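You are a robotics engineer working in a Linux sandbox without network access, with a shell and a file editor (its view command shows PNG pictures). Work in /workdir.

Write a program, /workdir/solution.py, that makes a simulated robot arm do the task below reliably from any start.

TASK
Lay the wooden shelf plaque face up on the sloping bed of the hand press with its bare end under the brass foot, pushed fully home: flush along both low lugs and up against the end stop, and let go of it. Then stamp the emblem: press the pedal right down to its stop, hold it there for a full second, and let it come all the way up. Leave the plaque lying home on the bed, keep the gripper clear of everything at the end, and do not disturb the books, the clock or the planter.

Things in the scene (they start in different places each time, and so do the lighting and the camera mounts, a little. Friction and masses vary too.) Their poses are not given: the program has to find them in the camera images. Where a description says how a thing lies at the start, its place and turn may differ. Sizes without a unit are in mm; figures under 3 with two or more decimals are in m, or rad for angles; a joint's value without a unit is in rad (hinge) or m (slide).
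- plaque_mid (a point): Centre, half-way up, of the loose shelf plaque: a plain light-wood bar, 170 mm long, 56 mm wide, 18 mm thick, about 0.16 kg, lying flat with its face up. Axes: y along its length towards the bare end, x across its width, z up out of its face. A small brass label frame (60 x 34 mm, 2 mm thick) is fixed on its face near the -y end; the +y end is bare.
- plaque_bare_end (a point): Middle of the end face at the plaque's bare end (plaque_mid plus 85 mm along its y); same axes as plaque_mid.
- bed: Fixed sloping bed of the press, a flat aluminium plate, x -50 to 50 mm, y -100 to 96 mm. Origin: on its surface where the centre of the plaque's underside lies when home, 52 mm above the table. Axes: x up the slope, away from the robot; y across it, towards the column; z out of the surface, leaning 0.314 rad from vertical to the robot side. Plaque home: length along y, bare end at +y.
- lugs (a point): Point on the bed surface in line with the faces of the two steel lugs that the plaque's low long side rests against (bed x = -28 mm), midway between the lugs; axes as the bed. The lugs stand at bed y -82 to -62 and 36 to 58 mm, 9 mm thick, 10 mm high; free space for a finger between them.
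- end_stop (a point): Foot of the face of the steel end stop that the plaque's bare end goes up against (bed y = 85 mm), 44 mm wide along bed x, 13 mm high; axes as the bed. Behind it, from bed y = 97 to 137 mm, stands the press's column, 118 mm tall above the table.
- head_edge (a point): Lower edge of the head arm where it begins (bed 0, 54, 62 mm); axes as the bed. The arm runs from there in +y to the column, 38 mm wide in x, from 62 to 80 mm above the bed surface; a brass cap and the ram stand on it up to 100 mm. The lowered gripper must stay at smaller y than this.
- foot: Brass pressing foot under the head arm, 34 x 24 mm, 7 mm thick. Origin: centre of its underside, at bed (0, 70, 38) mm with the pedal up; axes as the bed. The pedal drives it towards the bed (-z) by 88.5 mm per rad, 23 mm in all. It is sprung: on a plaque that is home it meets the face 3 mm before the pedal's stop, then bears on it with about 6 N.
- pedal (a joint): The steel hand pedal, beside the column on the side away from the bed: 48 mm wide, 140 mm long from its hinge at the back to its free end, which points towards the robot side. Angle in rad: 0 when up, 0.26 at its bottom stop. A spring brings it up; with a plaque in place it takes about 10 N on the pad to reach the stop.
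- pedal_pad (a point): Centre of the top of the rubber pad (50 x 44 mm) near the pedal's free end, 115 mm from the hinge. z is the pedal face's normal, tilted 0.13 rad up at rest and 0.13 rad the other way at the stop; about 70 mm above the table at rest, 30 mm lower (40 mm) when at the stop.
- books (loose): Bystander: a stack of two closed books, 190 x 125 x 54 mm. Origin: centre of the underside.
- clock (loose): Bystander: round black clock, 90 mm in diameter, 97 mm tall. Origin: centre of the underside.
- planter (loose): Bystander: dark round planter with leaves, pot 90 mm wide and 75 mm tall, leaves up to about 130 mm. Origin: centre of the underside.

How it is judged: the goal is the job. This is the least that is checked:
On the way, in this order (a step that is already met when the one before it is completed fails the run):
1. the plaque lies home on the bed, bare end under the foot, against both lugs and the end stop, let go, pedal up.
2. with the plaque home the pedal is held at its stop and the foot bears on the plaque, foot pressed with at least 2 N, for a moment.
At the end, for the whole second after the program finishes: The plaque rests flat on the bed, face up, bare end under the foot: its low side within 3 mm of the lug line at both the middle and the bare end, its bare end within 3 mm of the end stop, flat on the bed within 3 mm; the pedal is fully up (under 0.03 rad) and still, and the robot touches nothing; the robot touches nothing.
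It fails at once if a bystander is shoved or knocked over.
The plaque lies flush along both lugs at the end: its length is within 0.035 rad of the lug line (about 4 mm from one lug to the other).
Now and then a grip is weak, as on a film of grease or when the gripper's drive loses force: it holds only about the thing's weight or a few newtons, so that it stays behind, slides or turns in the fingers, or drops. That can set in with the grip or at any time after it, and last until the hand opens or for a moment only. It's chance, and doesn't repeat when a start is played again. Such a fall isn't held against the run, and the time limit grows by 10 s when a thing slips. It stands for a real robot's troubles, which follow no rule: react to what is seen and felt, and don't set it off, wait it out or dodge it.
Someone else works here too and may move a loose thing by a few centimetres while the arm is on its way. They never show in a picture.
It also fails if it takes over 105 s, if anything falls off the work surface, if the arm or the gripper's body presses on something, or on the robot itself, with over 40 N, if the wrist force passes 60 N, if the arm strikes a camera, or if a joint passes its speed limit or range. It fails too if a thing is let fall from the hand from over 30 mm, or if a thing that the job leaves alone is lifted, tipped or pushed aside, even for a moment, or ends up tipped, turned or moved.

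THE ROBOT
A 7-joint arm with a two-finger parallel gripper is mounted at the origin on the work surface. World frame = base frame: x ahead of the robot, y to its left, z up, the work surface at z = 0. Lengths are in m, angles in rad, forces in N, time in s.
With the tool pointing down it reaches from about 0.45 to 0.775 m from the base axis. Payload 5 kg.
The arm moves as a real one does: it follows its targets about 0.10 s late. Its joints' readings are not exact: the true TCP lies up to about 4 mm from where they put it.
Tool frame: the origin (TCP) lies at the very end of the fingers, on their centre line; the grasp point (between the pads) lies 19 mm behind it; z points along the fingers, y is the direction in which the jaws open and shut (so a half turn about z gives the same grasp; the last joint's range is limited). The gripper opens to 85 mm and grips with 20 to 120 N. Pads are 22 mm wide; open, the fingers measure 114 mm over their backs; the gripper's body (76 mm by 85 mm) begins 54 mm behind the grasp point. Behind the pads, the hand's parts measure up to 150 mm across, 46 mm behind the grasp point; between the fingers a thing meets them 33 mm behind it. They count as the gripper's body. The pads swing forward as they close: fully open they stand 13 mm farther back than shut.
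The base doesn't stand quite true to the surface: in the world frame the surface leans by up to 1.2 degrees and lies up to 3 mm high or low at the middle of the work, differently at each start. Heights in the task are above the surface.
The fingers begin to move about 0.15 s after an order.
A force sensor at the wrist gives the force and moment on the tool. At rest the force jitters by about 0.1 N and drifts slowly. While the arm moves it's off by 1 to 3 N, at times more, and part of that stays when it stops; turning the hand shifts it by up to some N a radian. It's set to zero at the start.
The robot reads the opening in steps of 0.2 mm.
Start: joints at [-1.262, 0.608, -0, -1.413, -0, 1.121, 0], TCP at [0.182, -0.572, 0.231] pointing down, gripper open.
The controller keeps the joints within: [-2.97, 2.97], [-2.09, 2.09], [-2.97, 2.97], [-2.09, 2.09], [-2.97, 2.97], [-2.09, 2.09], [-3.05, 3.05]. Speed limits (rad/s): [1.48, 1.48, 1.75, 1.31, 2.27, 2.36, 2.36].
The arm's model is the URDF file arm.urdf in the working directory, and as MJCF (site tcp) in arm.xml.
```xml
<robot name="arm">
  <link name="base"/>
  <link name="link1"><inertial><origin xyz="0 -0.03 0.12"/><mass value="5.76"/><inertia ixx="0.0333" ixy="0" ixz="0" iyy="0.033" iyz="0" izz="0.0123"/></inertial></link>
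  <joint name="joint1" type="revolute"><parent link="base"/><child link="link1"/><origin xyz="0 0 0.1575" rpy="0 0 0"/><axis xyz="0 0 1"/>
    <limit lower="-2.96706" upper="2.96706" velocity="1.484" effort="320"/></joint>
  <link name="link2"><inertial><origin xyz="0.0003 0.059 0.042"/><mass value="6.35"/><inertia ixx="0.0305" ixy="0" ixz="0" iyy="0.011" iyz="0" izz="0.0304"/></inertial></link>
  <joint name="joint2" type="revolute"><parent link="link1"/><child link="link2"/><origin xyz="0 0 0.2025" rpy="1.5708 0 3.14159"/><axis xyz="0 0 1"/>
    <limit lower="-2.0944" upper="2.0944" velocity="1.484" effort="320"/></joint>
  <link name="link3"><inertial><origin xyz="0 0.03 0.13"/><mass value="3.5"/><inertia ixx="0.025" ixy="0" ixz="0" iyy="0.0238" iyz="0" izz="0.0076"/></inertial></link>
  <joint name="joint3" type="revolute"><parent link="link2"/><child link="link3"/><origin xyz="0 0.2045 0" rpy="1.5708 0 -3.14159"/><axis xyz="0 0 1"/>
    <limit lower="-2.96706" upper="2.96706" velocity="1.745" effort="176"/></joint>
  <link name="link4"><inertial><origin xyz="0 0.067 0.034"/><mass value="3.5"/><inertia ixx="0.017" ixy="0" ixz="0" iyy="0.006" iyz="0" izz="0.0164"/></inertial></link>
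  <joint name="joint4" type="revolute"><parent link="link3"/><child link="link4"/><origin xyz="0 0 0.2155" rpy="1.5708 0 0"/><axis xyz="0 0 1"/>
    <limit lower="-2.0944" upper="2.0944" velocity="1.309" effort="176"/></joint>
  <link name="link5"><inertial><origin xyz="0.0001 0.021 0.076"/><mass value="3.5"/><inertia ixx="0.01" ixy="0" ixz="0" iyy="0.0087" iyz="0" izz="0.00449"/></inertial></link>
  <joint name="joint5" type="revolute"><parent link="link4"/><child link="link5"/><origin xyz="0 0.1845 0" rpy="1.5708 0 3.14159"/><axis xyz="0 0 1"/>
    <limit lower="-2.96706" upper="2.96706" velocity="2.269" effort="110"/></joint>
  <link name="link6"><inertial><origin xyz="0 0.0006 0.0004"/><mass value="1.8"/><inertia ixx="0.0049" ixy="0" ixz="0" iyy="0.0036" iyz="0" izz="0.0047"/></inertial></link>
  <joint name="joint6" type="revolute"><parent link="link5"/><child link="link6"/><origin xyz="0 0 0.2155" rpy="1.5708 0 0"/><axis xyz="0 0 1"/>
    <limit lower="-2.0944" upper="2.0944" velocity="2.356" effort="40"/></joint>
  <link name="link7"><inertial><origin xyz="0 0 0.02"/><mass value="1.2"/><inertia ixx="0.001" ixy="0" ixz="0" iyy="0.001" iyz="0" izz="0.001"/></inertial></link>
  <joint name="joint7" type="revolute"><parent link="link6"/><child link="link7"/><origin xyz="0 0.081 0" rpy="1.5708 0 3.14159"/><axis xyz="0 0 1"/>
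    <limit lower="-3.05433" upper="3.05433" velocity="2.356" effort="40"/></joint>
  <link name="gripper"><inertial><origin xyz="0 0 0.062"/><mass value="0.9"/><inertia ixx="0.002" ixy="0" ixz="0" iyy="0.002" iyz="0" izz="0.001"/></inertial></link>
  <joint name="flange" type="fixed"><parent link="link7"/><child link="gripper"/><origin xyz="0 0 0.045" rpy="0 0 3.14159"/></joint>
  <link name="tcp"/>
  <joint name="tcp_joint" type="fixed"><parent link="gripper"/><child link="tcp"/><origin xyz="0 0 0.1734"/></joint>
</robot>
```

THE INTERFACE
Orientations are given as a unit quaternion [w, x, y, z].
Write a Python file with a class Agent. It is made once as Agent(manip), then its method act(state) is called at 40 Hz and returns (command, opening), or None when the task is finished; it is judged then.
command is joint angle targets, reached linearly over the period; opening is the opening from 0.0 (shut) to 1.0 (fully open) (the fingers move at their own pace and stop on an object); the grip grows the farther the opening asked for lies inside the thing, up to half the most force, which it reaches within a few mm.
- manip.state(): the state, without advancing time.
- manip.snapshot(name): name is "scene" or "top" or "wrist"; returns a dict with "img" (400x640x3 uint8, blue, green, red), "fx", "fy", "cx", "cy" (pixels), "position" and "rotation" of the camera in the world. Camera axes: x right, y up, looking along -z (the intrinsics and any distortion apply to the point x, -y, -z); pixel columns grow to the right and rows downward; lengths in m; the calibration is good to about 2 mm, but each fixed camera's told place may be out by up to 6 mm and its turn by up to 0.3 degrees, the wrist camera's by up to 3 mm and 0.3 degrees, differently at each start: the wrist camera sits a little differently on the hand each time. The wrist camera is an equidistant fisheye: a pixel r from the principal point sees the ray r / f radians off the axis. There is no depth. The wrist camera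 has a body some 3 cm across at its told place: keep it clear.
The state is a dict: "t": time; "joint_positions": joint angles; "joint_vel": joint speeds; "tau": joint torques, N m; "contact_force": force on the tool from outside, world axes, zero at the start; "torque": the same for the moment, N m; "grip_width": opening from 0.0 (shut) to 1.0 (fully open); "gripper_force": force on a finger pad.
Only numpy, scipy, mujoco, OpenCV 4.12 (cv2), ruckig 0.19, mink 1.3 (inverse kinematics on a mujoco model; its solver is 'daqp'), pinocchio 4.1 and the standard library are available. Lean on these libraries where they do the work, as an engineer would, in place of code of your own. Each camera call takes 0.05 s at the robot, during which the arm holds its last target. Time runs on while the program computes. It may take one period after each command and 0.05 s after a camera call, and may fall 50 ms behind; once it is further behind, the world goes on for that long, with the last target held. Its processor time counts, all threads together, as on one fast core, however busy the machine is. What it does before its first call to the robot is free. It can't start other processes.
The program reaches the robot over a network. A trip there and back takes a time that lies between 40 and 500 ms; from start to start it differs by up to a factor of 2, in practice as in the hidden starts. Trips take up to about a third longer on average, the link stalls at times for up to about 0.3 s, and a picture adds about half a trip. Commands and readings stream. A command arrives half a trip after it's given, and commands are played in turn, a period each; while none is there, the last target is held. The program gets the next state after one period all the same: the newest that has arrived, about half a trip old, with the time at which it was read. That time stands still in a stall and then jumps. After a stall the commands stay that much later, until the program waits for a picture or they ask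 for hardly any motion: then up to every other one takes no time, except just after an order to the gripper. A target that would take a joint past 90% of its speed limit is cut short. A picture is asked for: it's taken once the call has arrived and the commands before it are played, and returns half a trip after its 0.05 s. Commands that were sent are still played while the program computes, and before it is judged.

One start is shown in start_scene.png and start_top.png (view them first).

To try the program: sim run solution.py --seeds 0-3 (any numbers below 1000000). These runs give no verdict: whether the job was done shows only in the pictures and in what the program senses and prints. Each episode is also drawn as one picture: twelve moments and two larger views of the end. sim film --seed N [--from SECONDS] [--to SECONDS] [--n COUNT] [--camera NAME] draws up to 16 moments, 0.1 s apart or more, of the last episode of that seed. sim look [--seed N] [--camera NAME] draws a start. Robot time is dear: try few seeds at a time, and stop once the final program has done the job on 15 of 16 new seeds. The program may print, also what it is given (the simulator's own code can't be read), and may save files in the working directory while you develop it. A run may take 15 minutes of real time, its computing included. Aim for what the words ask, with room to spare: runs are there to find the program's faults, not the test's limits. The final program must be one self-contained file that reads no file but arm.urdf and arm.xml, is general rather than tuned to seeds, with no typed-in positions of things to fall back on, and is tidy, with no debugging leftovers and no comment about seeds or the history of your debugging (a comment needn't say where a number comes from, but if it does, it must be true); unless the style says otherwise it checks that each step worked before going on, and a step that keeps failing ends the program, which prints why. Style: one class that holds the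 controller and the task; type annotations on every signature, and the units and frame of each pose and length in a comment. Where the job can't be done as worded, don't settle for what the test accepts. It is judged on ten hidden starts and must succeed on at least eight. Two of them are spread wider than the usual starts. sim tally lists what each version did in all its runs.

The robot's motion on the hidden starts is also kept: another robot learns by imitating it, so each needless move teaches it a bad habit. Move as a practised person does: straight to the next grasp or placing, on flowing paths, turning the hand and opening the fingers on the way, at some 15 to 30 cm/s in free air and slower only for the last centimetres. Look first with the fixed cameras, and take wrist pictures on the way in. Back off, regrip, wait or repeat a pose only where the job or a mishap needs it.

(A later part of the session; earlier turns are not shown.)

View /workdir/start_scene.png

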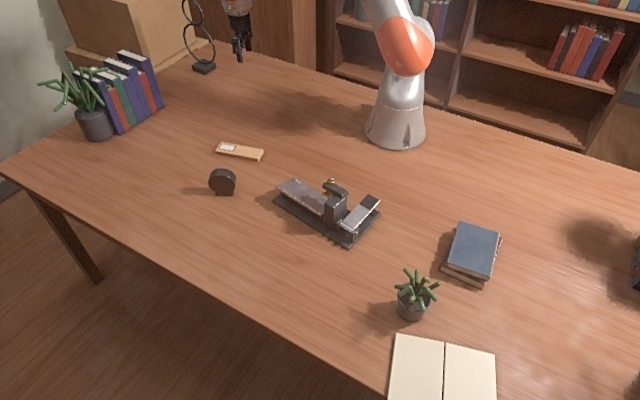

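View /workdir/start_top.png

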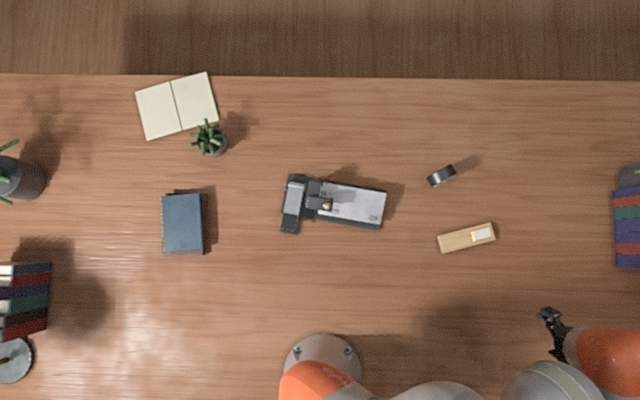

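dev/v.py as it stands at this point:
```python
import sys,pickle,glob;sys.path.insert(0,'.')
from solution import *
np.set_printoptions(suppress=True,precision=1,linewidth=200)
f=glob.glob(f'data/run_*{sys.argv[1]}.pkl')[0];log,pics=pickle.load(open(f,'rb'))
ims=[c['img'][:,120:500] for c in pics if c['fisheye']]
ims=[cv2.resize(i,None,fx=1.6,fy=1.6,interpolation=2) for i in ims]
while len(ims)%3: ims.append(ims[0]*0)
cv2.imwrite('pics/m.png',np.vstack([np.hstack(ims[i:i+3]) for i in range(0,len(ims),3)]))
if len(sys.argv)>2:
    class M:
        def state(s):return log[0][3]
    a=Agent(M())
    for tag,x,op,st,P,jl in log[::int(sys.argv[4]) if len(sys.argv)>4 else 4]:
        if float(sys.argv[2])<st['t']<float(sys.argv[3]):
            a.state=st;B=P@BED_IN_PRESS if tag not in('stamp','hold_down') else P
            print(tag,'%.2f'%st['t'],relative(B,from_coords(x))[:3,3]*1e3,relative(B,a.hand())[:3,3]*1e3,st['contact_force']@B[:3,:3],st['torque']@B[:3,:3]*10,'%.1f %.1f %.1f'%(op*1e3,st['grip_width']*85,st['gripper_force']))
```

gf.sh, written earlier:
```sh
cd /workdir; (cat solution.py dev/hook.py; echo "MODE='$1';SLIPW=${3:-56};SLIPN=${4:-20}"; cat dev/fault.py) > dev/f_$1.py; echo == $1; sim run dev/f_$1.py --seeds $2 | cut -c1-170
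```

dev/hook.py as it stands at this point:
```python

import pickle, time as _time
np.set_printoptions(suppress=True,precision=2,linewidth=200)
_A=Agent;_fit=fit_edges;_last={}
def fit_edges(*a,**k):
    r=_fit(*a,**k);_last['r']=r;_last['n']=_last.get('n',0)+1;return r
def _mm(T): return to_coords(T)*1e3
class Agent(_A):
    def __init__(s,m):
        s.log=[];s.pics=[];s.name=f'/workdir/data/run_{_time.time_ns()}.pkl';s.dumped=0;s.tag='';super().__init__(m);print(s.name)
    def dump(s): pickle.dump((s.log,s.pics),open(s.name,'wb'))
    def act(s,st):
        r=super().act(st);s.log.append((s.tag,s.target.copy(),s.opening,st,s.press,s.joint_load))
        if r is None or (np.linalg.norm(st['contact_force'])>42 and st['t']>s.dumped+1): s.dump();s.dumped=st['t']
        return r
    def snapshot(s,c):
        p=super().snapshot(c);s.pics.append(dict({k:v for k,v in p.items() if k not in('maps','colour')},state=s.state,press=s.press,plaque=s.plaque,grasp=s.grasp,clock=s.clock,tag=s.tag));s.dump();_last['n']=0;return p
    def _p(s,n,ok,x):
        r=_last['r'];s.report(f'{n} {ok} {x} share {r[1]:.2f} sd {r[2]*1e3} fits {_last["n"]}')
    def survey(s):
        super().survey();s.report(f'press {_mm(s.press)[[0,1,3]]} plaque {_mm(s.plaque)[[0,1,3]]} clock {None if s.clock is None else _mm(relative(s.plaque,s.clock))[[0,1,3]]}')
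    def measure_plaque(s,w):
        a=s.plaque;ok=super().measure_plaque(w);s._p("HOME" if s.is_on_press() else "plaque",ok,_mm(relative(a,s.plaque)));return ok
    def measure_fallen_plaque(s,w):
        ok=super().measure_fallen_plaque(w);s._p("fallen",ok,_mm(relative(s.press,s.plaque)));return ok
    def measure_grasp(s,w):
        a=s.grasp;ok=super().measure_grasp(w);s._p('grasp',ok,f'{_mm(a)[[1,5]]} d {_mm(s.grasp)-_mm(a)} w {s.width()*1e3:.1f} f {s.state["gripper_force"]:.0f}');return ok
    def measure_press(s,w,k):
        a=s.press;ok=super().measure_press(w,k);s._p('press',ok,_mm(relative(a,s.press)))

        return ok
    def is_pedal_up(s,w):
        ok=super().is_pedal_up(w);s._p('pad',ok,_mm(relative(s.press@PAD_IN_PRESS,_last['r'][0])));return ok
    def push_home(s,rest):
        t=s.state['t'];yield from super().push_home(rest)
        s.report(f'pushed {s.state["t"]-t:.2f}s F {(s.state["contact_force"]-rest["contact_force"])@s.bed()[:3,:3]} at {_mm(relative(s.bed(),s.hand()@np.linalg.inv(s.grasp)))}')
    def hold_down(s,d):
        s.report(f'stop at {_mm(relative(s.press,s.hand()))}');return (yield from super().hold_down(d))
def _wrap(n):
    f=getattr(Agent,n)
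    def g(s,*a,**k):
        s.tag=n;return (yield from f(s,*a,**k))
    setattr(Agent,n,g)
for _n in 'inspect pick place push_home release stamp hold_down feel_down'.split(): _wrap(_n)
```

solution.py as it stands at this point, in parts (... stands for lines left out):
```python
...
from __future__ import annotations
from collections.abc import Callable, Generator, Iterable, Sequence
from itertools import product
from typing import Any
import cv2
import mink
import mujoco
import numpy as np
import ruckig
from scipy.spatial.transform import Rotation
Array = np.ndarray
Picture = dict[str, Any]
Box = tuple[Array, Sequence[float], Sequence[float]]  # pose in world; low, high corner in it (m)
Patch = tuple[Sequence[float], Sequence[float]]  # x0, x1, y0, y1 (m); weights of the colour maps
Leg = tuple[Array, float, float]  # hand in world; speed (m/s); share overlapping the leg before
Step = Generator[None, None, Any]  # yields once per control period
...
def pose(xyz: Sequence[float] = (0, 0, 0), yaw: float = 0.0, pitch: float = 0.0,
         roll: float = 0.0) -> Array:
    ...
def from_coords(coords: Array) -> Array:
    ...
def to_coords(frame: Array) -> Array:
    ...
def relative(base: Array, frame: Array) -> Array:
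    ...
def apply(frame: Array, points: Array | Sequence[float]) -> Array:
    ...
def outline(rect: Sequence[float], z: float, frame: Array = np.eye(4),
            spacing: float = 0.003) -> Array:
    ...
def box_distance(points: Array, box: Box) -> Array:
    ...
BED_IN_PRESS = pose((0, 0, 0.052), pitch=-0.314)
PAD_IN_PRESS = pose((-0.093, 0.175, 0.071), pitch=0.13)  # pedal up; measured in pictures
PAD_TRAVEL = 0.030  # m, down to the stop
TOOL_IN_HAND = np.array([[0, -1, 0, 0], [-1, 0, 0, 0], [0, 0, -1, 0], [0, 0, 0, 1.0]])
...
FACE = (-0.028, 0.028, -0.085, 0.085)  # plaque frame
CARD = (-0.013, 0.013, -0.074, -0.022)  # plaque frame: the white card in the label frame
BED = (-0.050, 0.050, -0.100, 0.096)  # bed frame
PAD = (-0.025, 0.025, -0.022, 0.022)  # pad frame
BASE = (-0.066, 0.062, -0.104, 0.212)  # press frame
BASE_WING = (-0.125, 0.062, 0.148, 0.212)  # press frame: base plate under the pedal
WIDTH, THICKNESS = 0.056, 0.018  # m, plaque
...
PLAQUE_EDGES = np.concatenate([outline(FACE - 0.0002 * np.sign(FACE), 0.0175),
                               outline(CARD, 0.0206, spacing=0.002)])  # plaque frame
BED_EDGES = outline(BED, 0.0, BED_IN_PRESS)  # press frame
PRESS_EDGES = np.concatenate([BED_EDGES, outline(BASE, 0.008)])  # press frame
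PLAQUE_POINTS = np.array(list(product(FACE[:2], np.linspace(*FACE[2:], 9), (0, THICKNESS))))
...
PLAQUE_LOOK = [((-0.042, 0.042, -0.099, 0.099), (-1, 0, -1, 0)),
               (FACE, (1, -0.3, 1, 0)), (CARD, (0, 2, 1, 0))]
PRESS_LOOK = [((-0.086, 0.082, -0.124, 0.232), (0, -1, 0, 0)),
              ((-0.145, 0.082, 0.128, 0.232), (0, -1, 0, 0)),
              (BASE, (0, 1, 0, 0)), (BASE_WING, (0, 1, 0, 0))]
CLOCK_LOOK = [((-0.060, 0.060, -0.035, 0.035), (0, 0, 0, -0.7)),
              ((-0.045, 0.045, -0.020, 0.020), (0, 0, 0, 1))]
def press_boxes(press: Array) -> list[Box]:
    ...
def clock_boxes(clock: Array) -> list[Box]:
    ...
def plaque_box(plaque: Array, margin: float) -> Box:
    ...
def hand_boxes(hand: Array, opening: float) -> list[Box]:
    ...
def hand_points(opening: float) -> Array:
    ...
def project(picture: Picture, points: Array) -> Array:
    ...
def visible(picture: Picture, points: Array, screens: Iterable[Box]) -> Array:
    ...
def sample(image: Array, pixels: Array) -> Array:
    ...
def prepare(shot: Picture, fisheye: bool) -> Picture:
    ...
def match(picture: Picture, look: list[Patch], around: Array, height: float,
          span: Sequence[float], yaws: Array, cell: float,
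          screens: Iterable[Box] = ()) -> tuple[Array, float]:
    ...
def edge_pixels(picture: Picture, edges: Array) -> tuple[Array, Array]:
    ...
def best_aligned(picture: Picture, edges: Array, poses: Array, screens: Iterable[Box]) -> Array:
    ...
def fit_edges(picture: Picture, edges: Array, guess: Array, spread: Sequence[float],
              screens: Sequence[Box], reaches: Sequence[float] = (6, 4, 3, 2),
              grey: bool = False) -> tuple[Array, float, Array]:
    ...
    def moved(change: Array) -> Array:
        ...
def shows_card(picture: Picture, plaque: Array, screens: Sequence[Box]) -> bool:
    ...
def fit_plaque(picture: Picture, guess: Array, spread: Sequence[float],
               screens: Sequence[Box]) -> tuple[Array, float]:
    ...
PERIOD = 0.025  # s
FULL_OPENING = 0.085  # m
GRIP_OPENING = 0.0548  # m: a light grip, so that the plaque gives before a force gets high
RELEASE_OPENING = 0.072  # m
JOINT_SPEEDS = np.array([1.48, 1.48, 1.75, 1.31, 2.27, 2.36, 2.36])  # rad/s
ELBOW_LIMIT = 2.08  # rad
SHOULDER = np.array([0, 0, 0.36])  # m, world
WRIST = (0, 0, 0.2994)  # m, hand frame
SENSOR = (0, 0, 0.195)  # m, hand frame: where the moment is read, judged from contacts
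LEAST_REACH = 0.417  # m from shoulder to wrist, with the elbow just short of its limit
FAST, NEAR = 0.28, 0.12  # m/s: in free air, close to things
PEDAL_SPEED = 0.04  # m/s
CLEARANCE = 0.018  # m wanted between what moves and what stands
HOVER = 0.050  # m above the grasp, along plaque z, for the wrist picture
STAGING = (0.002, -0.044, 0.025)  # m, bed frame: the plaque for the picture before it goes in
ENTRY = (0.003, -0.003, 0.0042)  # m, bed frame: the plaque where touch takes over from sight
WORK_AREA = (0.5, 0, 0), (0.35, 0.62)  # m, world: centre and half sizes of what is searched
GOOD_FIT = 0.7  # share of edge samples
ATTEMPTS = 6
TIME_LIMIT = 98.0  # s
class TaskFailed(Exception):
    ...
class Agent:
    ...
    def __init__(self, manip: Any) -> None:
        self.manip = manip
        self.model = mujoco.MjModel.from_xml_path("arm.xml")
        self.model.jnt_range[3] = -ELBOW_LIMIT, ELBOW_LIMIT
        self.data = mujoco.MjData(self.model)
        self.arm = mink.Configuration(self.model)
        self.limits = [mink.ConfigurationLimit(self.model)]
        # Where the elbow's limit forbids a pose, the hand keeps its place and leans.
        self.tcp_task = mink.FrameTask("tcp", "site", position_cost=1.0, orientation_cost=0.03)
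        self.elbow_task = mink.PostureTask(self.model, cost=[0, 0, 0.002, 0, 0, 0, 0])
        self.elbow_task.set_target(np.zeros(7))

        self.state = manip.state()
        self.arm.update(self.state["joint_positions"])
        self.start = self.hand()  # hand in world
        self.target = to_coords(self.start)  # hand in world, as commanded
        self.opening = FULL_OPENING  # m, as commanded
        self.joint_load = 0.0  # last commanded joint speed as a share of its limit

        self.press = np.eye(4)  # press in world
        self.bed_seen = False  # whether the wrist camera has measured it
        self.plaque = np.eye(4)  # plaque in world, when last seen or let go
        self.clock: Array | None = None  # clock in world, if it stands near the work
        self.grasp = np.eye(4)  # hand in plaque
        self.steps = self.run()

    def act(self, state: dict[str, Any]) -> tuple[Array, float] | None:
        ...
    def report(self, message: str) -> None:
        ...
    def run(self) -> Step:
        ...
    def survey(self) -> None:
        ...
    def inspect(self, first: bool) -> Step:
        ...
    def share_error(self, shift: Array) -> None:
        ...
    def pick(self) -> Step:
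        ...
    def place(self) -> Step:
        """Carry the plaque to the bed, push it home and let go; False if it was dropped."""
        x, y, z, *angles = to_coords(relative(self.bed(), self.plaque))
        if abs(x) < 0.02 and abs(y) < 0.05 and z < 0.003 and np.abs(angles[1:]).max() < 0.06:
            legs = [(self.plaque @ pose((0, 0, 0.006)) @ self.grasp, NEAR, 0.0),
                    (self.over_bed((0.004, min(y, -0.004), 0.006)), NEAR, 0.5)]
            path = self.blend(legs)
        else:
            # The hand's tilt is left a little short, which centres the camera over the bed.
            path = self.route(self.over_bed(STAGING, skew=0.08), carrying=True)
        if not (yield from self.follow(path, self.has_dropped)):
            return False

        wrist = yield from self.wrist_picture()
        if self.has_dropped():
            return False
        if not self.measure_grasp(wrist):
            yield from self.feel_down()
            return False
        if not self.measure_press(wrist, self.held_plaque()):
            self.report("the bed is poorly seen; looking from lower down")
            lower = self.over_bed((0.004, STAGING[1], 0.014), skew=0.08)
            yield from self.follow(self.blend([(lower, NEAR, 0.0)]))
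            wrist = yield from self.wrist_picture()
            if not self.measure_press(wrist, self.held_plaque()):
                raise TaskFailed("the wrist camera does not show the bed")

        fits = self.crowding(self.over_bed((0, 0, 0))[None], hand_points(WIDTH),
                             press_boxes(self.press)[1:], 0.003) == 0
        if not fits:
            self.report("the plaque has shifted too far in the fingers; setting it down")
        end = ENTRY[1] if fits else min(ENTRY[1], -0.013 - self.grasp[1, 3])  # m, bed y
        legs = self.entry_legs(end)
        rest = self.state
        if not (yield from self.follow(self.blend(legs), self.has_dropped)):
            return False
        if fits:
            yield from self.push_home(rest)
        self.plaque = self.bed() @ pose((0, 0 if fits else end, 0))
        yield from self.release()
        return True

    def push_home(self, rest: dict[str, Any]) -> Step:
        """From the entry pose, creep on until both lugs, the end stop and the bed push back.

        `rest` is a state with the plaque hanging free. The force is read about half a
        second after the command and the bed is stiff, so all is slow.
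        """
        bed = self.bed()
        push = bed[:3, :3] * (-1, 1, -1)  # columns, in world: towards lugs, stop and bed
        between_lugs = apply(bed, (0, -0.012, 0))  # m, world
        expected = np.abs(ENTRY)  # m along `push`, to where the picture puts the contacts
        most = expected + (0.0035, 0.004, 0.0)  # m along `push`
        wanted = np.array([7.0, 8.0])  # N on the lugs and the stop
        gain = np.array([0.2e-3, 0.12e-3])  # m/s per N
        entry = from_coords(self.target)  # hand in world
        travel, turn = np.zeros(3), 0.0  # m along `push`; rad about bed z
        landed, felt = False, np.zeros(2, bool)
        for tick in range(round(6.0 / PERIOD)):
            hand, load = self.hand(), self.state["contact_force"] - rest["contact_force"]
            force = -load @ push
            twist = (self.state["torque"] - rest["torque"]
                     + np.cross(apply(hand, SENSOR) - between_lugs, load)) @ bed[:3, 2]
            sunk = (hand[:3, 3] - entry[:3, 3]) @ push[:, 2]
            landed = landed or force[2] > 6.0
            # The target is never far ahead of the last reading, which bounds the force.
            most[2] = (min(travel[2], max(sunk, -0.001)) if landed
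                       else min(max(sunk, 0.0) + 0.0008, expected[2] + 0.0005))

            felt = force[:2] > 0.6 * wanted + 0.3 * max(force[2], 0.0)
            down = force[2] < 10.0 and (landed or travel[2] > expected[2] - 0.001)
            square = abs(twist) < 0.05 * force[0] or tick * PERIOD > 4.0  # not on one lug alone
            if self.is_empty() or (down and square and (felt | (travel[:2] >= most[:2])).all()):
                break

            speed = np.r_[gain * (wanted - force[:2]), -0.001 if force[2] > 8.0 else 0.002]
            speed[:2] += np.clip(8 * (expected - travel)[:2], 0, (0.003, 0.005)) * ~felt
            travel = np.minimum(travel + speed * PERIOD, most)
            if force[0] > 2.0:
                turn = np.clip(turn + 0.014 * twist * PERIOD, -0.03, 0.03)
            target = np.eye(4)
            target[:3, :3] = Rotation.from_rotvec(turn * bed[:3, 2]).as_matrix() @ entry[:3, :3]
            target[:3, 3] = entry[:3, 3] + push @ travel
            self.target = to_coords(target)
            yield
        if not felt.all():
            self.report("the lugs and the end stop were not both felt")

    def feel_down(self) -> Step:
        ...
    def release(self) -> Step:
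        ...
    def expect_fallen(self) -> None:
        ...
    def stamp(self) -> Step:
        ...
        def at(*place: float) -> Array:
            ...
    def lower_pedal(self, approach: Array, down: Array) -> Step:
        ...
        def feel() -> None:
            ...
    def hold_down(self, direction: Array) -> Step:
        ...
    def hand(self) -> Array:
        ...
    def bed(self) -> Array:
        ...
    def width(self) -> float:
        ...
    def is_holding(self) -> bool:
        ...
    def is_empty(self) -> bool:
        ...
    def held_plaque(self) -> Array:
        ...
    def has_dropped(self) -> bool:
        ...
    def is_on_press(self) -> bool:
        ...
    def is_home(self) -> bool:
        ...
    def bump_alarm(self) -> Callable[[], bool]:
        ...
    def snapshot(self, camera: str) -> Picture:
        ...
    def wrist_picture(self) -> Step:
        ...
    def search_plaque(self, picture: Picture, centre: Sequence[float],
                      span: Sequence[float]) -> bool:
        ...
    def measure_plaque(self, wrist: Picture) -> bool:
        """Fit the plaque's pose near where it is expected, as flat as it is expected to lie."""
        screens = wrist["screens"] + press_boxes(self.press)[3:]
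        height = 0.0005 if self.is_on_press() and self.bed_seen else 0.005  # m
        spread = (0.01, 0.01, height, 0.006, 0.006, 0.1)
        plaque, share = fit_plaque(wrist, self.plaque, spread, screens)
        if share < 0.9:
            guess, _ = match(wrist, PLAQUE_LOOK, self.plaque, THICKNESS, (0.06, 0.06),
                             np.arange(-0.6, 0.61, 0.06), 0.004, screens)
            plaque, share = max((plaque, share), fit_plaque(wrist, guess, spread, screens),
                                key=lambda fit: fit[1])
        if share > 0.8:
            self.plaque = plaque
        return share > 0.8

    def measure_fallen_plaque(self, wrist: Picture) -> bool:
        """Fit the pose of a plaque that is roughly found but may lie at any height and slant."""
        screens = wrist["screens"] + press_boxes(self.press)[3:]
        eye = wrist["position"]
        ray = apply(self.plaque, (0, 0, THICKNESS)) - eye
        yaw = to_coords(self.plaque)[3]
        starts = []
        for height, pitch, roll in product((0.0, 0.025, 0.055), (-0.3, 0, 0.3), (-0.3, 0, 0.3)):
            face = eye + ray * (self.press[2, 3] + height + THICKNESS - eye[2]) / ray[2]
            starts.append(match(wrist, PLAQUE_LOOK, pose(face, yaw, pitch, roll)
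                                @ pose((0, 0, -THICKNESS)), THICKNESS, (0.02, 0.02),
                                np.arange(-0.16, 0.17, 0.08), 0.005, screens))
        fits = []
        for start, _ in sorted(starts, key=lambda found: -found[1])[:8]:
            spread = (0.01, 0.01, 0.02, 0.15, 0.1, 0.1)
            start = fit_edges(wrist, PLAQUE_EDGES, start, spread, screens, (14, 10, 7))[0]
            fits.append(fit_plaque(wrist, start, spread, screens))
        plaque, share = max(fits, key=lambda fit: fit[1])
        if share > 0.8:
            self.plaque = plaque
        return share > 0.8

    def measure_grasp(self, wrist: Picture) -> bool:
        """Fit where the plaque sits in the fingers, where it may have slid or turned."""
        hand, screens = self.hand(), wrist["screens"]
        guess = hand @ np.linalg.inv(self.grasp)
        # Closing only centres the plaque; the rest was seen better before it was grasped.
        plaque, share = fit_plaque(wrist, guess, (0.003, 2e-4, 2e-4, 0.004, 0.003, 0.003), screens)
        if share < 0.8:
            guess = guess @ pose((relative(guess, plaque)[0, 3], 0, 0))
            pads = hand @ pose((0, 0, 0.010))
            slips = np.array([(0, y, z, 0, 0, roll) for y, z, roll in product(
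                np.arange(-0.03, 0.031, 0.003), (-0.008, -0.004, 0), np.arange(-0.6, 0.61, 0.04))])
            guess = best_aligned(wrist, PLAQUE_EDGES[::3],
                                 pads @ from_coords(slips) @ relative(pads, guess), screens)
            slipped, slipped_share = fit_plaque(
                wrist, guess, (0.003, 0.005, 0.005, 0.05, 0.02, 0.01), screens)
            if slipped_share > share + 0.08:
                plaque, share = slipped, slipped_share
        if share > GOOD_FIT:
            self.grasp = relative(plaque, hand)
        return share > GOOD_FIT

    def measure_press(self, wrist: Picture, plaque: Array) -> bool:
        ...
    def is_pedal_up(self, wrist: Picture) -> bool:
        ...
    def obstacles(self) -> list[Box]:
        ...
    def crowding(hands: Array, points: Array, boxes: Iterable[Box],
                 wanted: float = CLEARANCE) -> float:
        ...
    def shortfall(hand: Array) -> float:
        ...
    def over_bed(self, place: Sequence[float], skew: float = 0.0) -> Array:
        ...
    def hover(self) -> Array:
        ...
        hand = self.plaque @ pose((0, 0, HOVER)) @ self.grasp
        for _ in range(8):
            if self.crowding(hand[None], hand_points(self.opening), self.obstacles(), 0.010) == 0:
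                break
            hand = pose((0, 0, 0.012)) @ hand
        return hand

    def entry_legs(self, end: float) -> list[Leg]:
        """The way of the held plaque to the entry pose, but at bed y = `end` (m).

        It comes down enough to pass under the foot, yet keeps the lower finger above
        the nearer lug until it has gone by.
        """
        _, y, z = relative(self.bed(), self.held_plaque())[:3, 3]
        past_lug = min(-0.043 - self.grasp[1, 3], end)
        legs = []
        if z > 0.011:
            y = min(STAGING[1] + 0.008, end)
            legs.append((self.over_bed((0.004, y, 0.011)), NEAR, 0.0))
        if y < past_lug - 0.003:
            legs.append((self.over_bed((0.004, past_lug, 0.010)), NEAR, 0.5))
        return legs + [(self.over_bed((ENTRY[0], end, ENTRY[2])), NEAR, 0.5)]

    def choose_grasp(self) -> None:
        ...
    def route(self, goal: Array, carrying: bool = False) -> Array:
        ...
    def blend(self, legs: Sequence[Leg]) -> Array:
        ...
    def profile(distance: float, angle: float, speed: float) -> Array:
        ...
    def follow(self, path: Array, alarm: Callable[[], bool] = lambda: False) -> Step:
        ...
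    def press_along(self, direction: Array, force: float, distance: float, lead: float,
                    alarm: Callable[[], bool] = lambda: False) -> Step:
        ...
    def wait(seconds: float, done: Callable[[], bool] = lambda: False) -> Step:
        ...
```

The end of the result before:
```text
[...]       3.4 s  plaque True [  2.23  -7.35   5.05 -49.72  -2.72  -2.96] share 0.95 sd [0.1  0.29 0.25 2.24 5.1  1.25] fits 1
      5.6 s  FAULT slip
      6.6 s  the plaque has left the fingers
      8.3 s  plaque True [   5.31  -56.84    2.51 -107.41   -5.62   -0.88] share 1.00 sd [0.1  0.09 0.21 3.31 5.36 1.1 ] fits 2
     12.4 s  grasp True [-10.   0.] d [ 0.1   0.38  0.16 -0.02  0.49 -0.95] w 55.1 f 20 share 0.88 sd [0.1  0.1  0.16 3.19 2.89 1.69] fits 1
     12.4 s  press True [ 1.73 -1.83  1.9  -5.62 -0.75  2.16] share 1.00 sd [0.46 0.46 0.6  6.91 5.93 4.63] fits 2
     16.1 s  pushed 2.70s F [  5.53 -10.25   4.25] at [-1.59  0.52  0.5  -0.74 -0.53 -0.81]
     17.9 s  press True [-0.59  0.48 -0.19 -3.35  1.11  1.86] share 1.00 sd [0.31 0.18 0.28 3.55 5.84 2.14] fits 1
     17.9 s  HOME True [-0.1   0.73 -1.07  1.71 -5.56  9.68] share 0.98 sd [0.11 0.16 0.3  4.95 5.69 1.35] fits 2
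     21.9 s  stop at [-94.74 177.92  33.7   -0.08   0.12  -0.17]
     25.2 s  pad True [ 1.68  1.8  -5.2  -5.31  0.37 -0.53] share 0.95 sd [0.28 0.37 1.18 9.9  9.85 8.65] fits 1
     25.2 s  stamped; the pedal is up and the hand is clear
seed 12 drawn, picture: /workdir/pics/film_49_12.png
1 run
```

```bash
cd /workdir; python dev/v.py 300330143 23.3 26.3 4 | cut -c1-130; python - <<'E'
exec(open('dev/ed.py').read())
rep('''        height = 0.0005 if self.is_on_press() and self.bed_seen else 0.005  # m
        spread = (0.01, 0.01, height, 0.006, 0.006, 0.1)
''','''        on_known_bed = self.is_on_press() and self.bed_seen
        height, tilt = (0.0005, 0.006) if on_known_bed else (0.005, 0.009)  # m, rad
        spread = (0.01, 0.01, height, tilt, tilt, 0.1)
''')
rep('''        if share > 0.8:
            self.plaque = plaque
        return share > 0.8

    def measure_fallen''','''        if share > 0.8:
            self.plaque, self.lay_flat = plaque, True
        return share > 0.8

    def measure_fallen''')
rep('''        if share > 0.8:
            self.plaque = plaque
''','''        if share > 0.8:
            self.plaque, self.lay_flat = plaque, False
''')
rep('''        self.clock: Array''','''        self.lay_flat = True  # whether it was measured lying flat, and so precisely
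        self.clock: Array''')
rep('''        # Closing only centres the plaque; the rest was seen better before it was grasped.
        plaque, share = fit_plaque(wrist, guess, (0.003, 2e-4, 2e-4, 0.004, 0.003, 0.003), screens)
        if share < 0.8:
''','''        # Closing only centres the plaque; the rest was seen better while it lay flat.
        plaque, share = fit_plaque(wrist, guess, (0.003, 2e-4, 2e-4, 0.004, 0.003, 0.003), screens)
        if share < 0.8 or not self.lay_flat:
''')
rep('''            if slipped_share > share + 0.08:
                plaque, share = slipped, slipped_share
''','''            if slipped_share > share + (0.08 if self.lay_flat else -0.03):
                plaque, share, self.lay_flat = slipped, slipped_share, False
''')
rep('self.lay_flat = True  # whether it was measured lying flat, and so precisely','self.lay_flat = True  # whether it was measured lying flat and has not slipped since')
rep('self.lay_flat','self.precise')
rep('''        legs = self.entry_legs(end)
''','''        # m, bed frame; higher if the plaque's height in the fingers is less sure
        entry = np.array([ENTRY[0], end, ENTRY[2] + (0.0 if self.precise else 0.002)])
        legs = self.entry_legs(entry)
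''')
rep('''    def entry_legs(self, end: float) -> list[Leg]:
        """The way of the held plaque to the entry pose, but at bed y = `end` (m).
''','''    def entry_legs(self, entry: Array) -> list[Leg]:
        """The way of the held plaque to the place `entry` (m, bed frame).
''')
rep('self.grasp[1, 3], end)','self.grasp[1, 3], entry[1])')
rep('0.008, end)','0.008, entry[1])')
rep('self.over_bed((ENTRY[0], end, ENTRY[2]))','self.over_bed(entry)')
rep('self.push_home(rest)','self.push_home(entry, rest)')
rep('def push_home(self, rest','def push_home(self, entry: Array, rest')
rep('''From the entry pose, creep on until both lugs, the end stop and the bed push back.

        `rest` is a state with the plaque hanging free. The force is read about half a
        second after the command and the bed is stiff, so all is slow.''','''Creep on until both lugs, the end stop and the bed push back.

        The plaque starts at `entry` (m, bed frame); `rest` is a state with it hanging free.
        The force is read about half a second after the command and the bed is stiff,
        so all is slow.''')
rep('np.abs(ENTRY)','np.abs(entry)')
rep('entry = from_coords(self.target)  # hand','origin = from_coords(self.target)  # hand')
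rep('entry[:3, 3]','origin[:3, 3]');rep('entry[:3, :3]','origin[:3, :3]')
rep('range(round(6.0 / PERIOD))','range(round(7.0 / PERIOD))')
save()
E
sed -i 's/def push_home(s,rest)/def push_home(s,e,rest)/; s/push_home(rest)/push_home(e,rest)/' dev/hook.py
cat >> dev/fault.py <<'E'
    pn=0
    def choose_grasp(s):
        super().choose_grasp()
        if MODE.startswith('piv') and s.tag=='pick' and s.pn==0: s.g0=s.grasp;s.grasp=pose((0,SLIPN*1e-3,.001+.011*abs(SLIPW)),roll=SLIPW)@s.grasp;s.pn=1
    def route(s,goal,carrying=False):
        if carrying and s.pn==1:
            s.pn=2;s.grasp=s.g0;goal=s.over_bed(STAGING,.08)
        return super().route(goal,carrying)
E
(bash dev/gf.sh piv1 28 0.15 6 > /tmp/a &  bash dev/gf.sh piv2 29 -0.2 -8 >/tmp/b & bash dev/gf.sh lug 30 > /tmp/c & wait); cat /tmp/a /tmp/b /tmp/c
```

```text
place 23.40 [  6.  -21.4   8.9] [  2.3 -54.4  29.9] [-0.7 -0.5 -1.1] [-0.3  3.5  0.1] 54.8 55.3 24.2
place 23.45 [  5.8 -14.4   7.4] [  2.5 -54.1  29.4] [-0.1 -0.5 -0.5] [-0.4  3.5  0. ] 54.8 55.3 24.2
place 23.55 [  5.7 -12.8   7.1] [  3.2 -52.7  26.6] [-0.7 -0.5 -0.8] [-0.4  3.8  0. ] 54.8 55.3 24.2
push_home 23.73 [  5.4 -12.3   7. ] [  5.6 -47.6  17.6] [-0.8 -1.2 -2. ] [-0.6  4.3  0.1] 54.8 55.3 24.2
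push_home 23.82 [  4.9 -11.7   6.8] [  6.1 -42.7  14.1] [-1.1 -0.4 -1.7] [-0.8  4.6  0.1] 54.8 55.3 24.2
push_home 23.89 [  4.5 -11.2   6.6] [  6.2 -37.2  12.3] [-0.5 -1.4 -0.8] [-0.4  4.4 -0. ] 54.8 55.3 24.3
push_home 24.02 [  4.  -10.6   6.4] [  6.  -23.7   9.4] [-0.9 -1.3  1.1] [ 0.5  3.6 -0.4] 54.8 55.3 23.7
push_home 24.17 [  3.6 -10.1   6.3] [  5.7 -14.4   7.5] [-0.9 -0.   2.1] [1.3 4.  0. ] 54.8 55.3 23.0
push_home 24.26 [ 3.2 -9.8  6.3] [  5.7 -13.    7.2] [-0.4 -1.4  2.8] [ 0.8  3.6 -0.1] 54.8 55.3 23.0
push_home 24.36 [ 2.8 -9.7  6.2] [  5.4 -12.4   7. ] [-0.4 -1.3  2.7] [ 0.8  3.  -0.3] 54.8 55.3 22.9
push_home 24.46 [ 2.6 -9.6  6.8] [  5.  -11.8   6.8] [-0.1 -1.9  4.5] [ 0.1  2.  -0.4] 54.8 55.3 23.1
push_home 24.56 [ 2.5 -9.6  6.9] [  4.7 -11.2   6.7] [ 0.2 -3.7 11.6] [-3.1 -0.8 -0.4] 54.8 55.3 23.6
push_home 24.60 [ 2.4 -9.5  7. ] [  4.6 -11.    6.6] [ 0.2 -3.3 10.4] [-2.9 -0.5 -0.5] 54.8 55.3 23.3
push_home 24.70 [ 2.3 -9.5  7.1] [  4.3 -10.5   6.6] [ 0.9 -4.2 14.8] [-4.9 -3.1 -0.5] 54.8 55.3 23.7
push_home 24.84 [ 2.2 -9.4  7.2] [ 3.8 -9.9  6.6] [ 1.9 -3.1 13.7] [-2.7 -5.  -0.6] 54.8 55.3 23.6
push_home 24.94 [ 2.1 -9.3  7.3] [ 3.6 -9.7  6.5] [ 2.4 -3.8 17.6] [-4.  -7.3 -0.5] 54.8 55.3 23.9
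push_home 25.04 [ 2.1 -9.3  7.4] [ 3.2 -9.6  6.7] [ 0.6 -1.5  3. ] [-0.5  1.  -0.2] 54.8 55.3 22.7
push_home 25.16 [ 1.9 -9.2  7.4] [ 2.6 -9.6  7. ] [ 0.5 -1.9  1.7] [-1.4  1.7 -0.3] 54.8 55.3 22.8
push_home 25.26 [ 1.8 -9.1  7.4] [ 2.5 -9.6  7. ] [ 0.4 -2.2  1.3] [-1.9  1.7 -0.4] 54.8 55.3 22.8
push_home 25.36 [ 1.7 -9.   7.4] [ 2.3 -9.6  7.1] [ 0.7 -2.6  1.2] [-3.   1.5 -0.4] 54.8 55.3 22.8
push_home 25.46 [ 1.6 -9.   7.4] [ 2.2 -9.6  7.2] [ 0.9 -3.   1.2] [-4.1  1.3 -0.4] 54.8 55.3 22.8
push_home 25.55 [ 1.5 -8.9  7.4] [ 2.2 -9.6  7.3] [ 0.8 -3.7  1. ] [-5.5  1.  -0.4] 54.8 55.3 22.8
push_home 25.65 [ 1.4 -8.9  7.4] [ 2.1 -9.6  7.4] [ 1.1 -4.5  1. ] [-7.2  0.6 -0.6] 54.8 55.3 22.8
push_home 25.72 [ 1.3 -8.8  7.4] [ 2.  -9.5  7.4] [ 1.2 -5.   1. ] [-8.2  0.2 -0.6] 54.8 55.3 22.8
push_home 25.82 [ 1.2 -8.8  7.4] [ 1.9 -9.5  7.4] [ 2.1 -5.9  0.5] [-9.9 -1.7 -0.2] 54.8 55.3 22.8
push_home 25.96 [ 1.1 -8.8  7.4] [ 1.9 -9.5  7.4] [ 3.5 -7.2  0.1] [-12.2  -4.5   0.4] 54.8 55.3 22.8
release 26.06 [ 1.1 -8.8  7.4] [ 1.8 -9.5  7.4] [ 4.1 -7.7  0. ] [-13.4  -5.6   0.7] 72.0 55.3 22.8
release 26.16 [ 1.1 -8.8  7.4] [ 1.8 -9.5  7.4] [ 5.  -8.5 -0.4] [-14.9  -8.    1.1] 72.0 55.3 22.7
release 26.27 [ 1.1 -8.8  7.4] [ 1.7 -9.4  7.4] [ 5.9 -9.1 -1. ] [-16.3 -10.1   1.4] 72.0 55.3 22.7
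== piv1
seed 28: ran (20.79 s, 0.49 s of it while the program computed)
  peaks (forces smoothed over 0.04 s; joint_speed as a share of its limit): {'wrist_N': 31.05, 'joint_speed': 0.71}
  printed:
    /workdir/data/run_1799217190489381155.pkl
      0.3 s  press [ 570.59  -11.77 -232.  ] plaque [ 500.31 -214.23  808.41] clock [  21.87 -273.76 1391.59]
      3.4 s  plaque True [-3.96 -7.6   0.32  7.34 -5.94 -6.32] share 1.00 sd [0.12 0.12 0.27 3.35 7.31 1.21] fits 1
      7.1 s  grasp True [-10.   0.] d [ -0.74   5.2    2.76   0.08 -20.12 161.42] w 55.3 f 22 share 0.91 sd [0.16 0.21 0.28 6.52 9.07 2.  ] fits 2
      7.1 s  press True [  5.08  -3.8    1.6  -18.12   0.     1.1 ] share 1.00 sd [0.45 0.48 0.59 6.89 5.94 4.72] fits 3
     11.1 s  pushed 2.77s F [ 6.35 -7.23  2.87] at [-0.99 -0.23  1.69 -2.56 -1.98 -1.12]
     12.8 s  press True [-0.75 -0.46  0.74  0.    1.05  4.64] share 1.00 sd [0.25 0.17 0.22 2.73 5.17 1.7 ] fits 1
     12.8 s  HOME True [-0.35  0.41 -0.4  -2.75  3.63  5.76] share 0.95 sd [0.1  0.16 0.25 3.53 5.36 1.21] fits 2
     16.4 s  stop at [-94.77 178.04  39.75   0.02   0.1   -0.03]
     19.4 s  pad True [ 1.62  3.03 -3.74  0.03  0.97  0.49] share 1.00 sd [0.24 0.35 1.08 9.89 9.82 7.98] fits 1
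     19.4 s  stamped; the pedal is up and the hand is clear
seed 28 drawn, picture: /workdir/pics/film_52_28.png
1 run
== piv2
seed 29: ran (25.63 s, 0.46 s of it while the program computed)
  peaks (forces smoothed over 0.04 s; joint_speed as a share of its limit): {'wrist_N': 31.76, 'joint_speed': 0.7}
  printed:
    /workdir/data/run_1799217190523039912.pkl
      0.4 s  press [ 590.19  -32.77 -116.41] plaque [ 474.19 -243.35  108.41] clock [ 181.71 -149.36 1291.59]
      3.6 s  plaque True [  1.42  -2.42   5.97 -34.31  -1.44 -19.48] share 0.99 sd [0.13 0.17 0.34 6.03 7.86 1.35] fits 1
      7.6 s  grasp True [-10.   0.] d [   0.77   -8.44    5.16   -5.89    0.14 -218.48] w 55.1 f 18 share 0.99 sd [ 0.24  0.25  0.68 13.53 10.99  3.15] fits 2
      7.6 s  press True [ 1.17  1.1   0.37 -8.1   0.11 -3.16] share 1.00 sd [0.46 0.45 0.61 6.88 5.89 4.42] fits 3
     13.8 s  pushed 4.58s F [ 5.95 -8.8   2.95] at [-1.25  1.17  1.71  4.9  -0.36 -1.05]
     15.9 s  press True [-0.07  0.14 -1.27  0.33 -1.71 -6.86] share 1.00 sd [0.37 0.3  0.47 6.19 5.88 3.84] fits 1
     15.9 s  HOME True [-0.02  0.38 -0.18 -1.05  0.15  6.58] share 1.00 sd [0.12 0.13 0.34 5.21 5.74 1.73] fits 2
     20.8 s  stop at [-94.73 177.92  37.22  -0.08   0.1   -0.15]
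     24.1 s  pad True [-2.49 -2.5  15.65 -7.46 -1.99 -0.35] share 0.81 sd [0.27 0.34 1.04 9.9  9.85 9.21] fits 1
     24.1 s  stamped; the pedal is up and the hand is clear
seed 29 drawn, picture: /workdir/pics/film_51_29.png
1 run
== lug
seed 30: stopped at 10.67 s: the force at the wrist passed 60 N (10.67 s, 0.57 s of it while the program computed)
  peaks (forces smoothed over 0.04 s; joint_speed as a share of its limit): {'wrist_N': 71.16, 'joint_speed': 0.48}
  printed:
    /workdir/data/run_1799217190581926291.pkl
      0.3 s  press [541.77  15.65  41.19] plaque [ 384.84 -185.35 -341.59] clock None
      3.7 s  plaque True [  4.46   0.96  -3.07 -35.66  -6.4   -3.7 ] share 0.99 sd [0.14 0.18 0.36 6.18 8.   1.32] fits 1
      6.4 s  FAULT lug
      7.4 s  the plaque has left the fingers
      9.0 s  plaque False [-0. -0.  0.  0.  0.  0.] share 0.75 sd [0.25 0.57 0.69 6.93 8.17 3.44] fits 2
      9.0 s  plaque True [-0.33  1.01 -1.72 10.42 -4.04 -6.92] share 0.97 sd [0.19 0.5  0.61 6.64 7.74 2.7 ] fits 3
seed 30 drawn, picture: /workdir/pics/film_53_30.png
1 run
```

View /workdir/pics/film_53_30.png

```bash
cd /workdir; cat > dev/e8.py <<'E'
import sys,pickle,glob,time;sys.path.insert(0,'.')
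from solution import *
np.set_printoptions(suppress=True,precision=1,linewidth=200)
log,pics=pickle.load(open(glob.glob(f'data/run_*581926291.pkl')[0],'rb'))
class M:
    def state(s):return pics[0]['state']
a=Agent(M());c=pics[-1];p=prepare(c,True);a.state=c['state'];p['screens']=hand_boxes(a.hand(),a.width());a.press=c['press'];a.plaque=c['plaque']
a.search_plaque(p,(*a.hand()[:2,3],a.press[2,3]),(.2,.2));a.measure_plaque(p);print(to_coords(relative(a.press,a.plaque))*1e3)
a.choose_grasp();print(to_coords(a.grasp)*1e3,a.opening,[round(box_distance(apply(a.plaque@a.grasp,hand_points(a.opening)),b).min()*1e3,1) for b in a.obstacles()])
P=a.press;print(a.measure_press(p,a.plaque),to_coords(relative(P,a.press))*1e3)
cv2.imwrite('pics/m.png',cv2.resize(c['img'],None,fx=2,fy=2))
E
python dev/e8.py
```

View /workdir/pics/m.png

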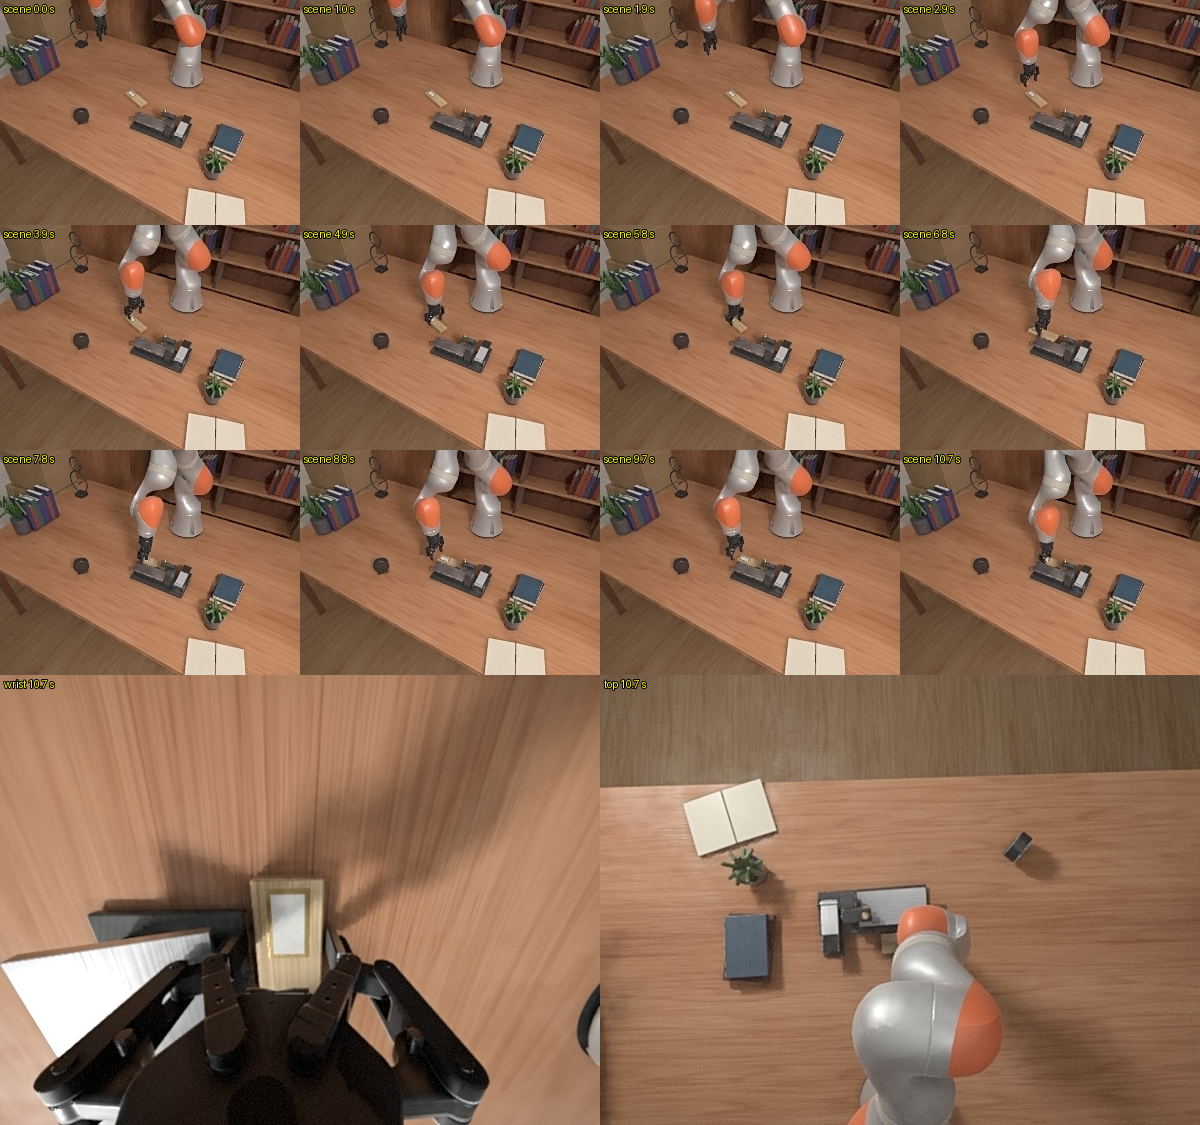

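```text
[-93.9 -46.5  -1.7 -22.3  -4.2  -6.8]
[  0. -34.   2.   0.   0.   0.] 0.068 [np.float64(1.8), np.float64(-0.5), np.float64(95.5), np.float64(111.7), np.float64(104.7), np.float64(105.8), np.float64(147.2), np.float64(189.9), np.float64(0.0), np.float64(199.0)]
False [ 0.  0.  0.  0.  0. -0.]
```

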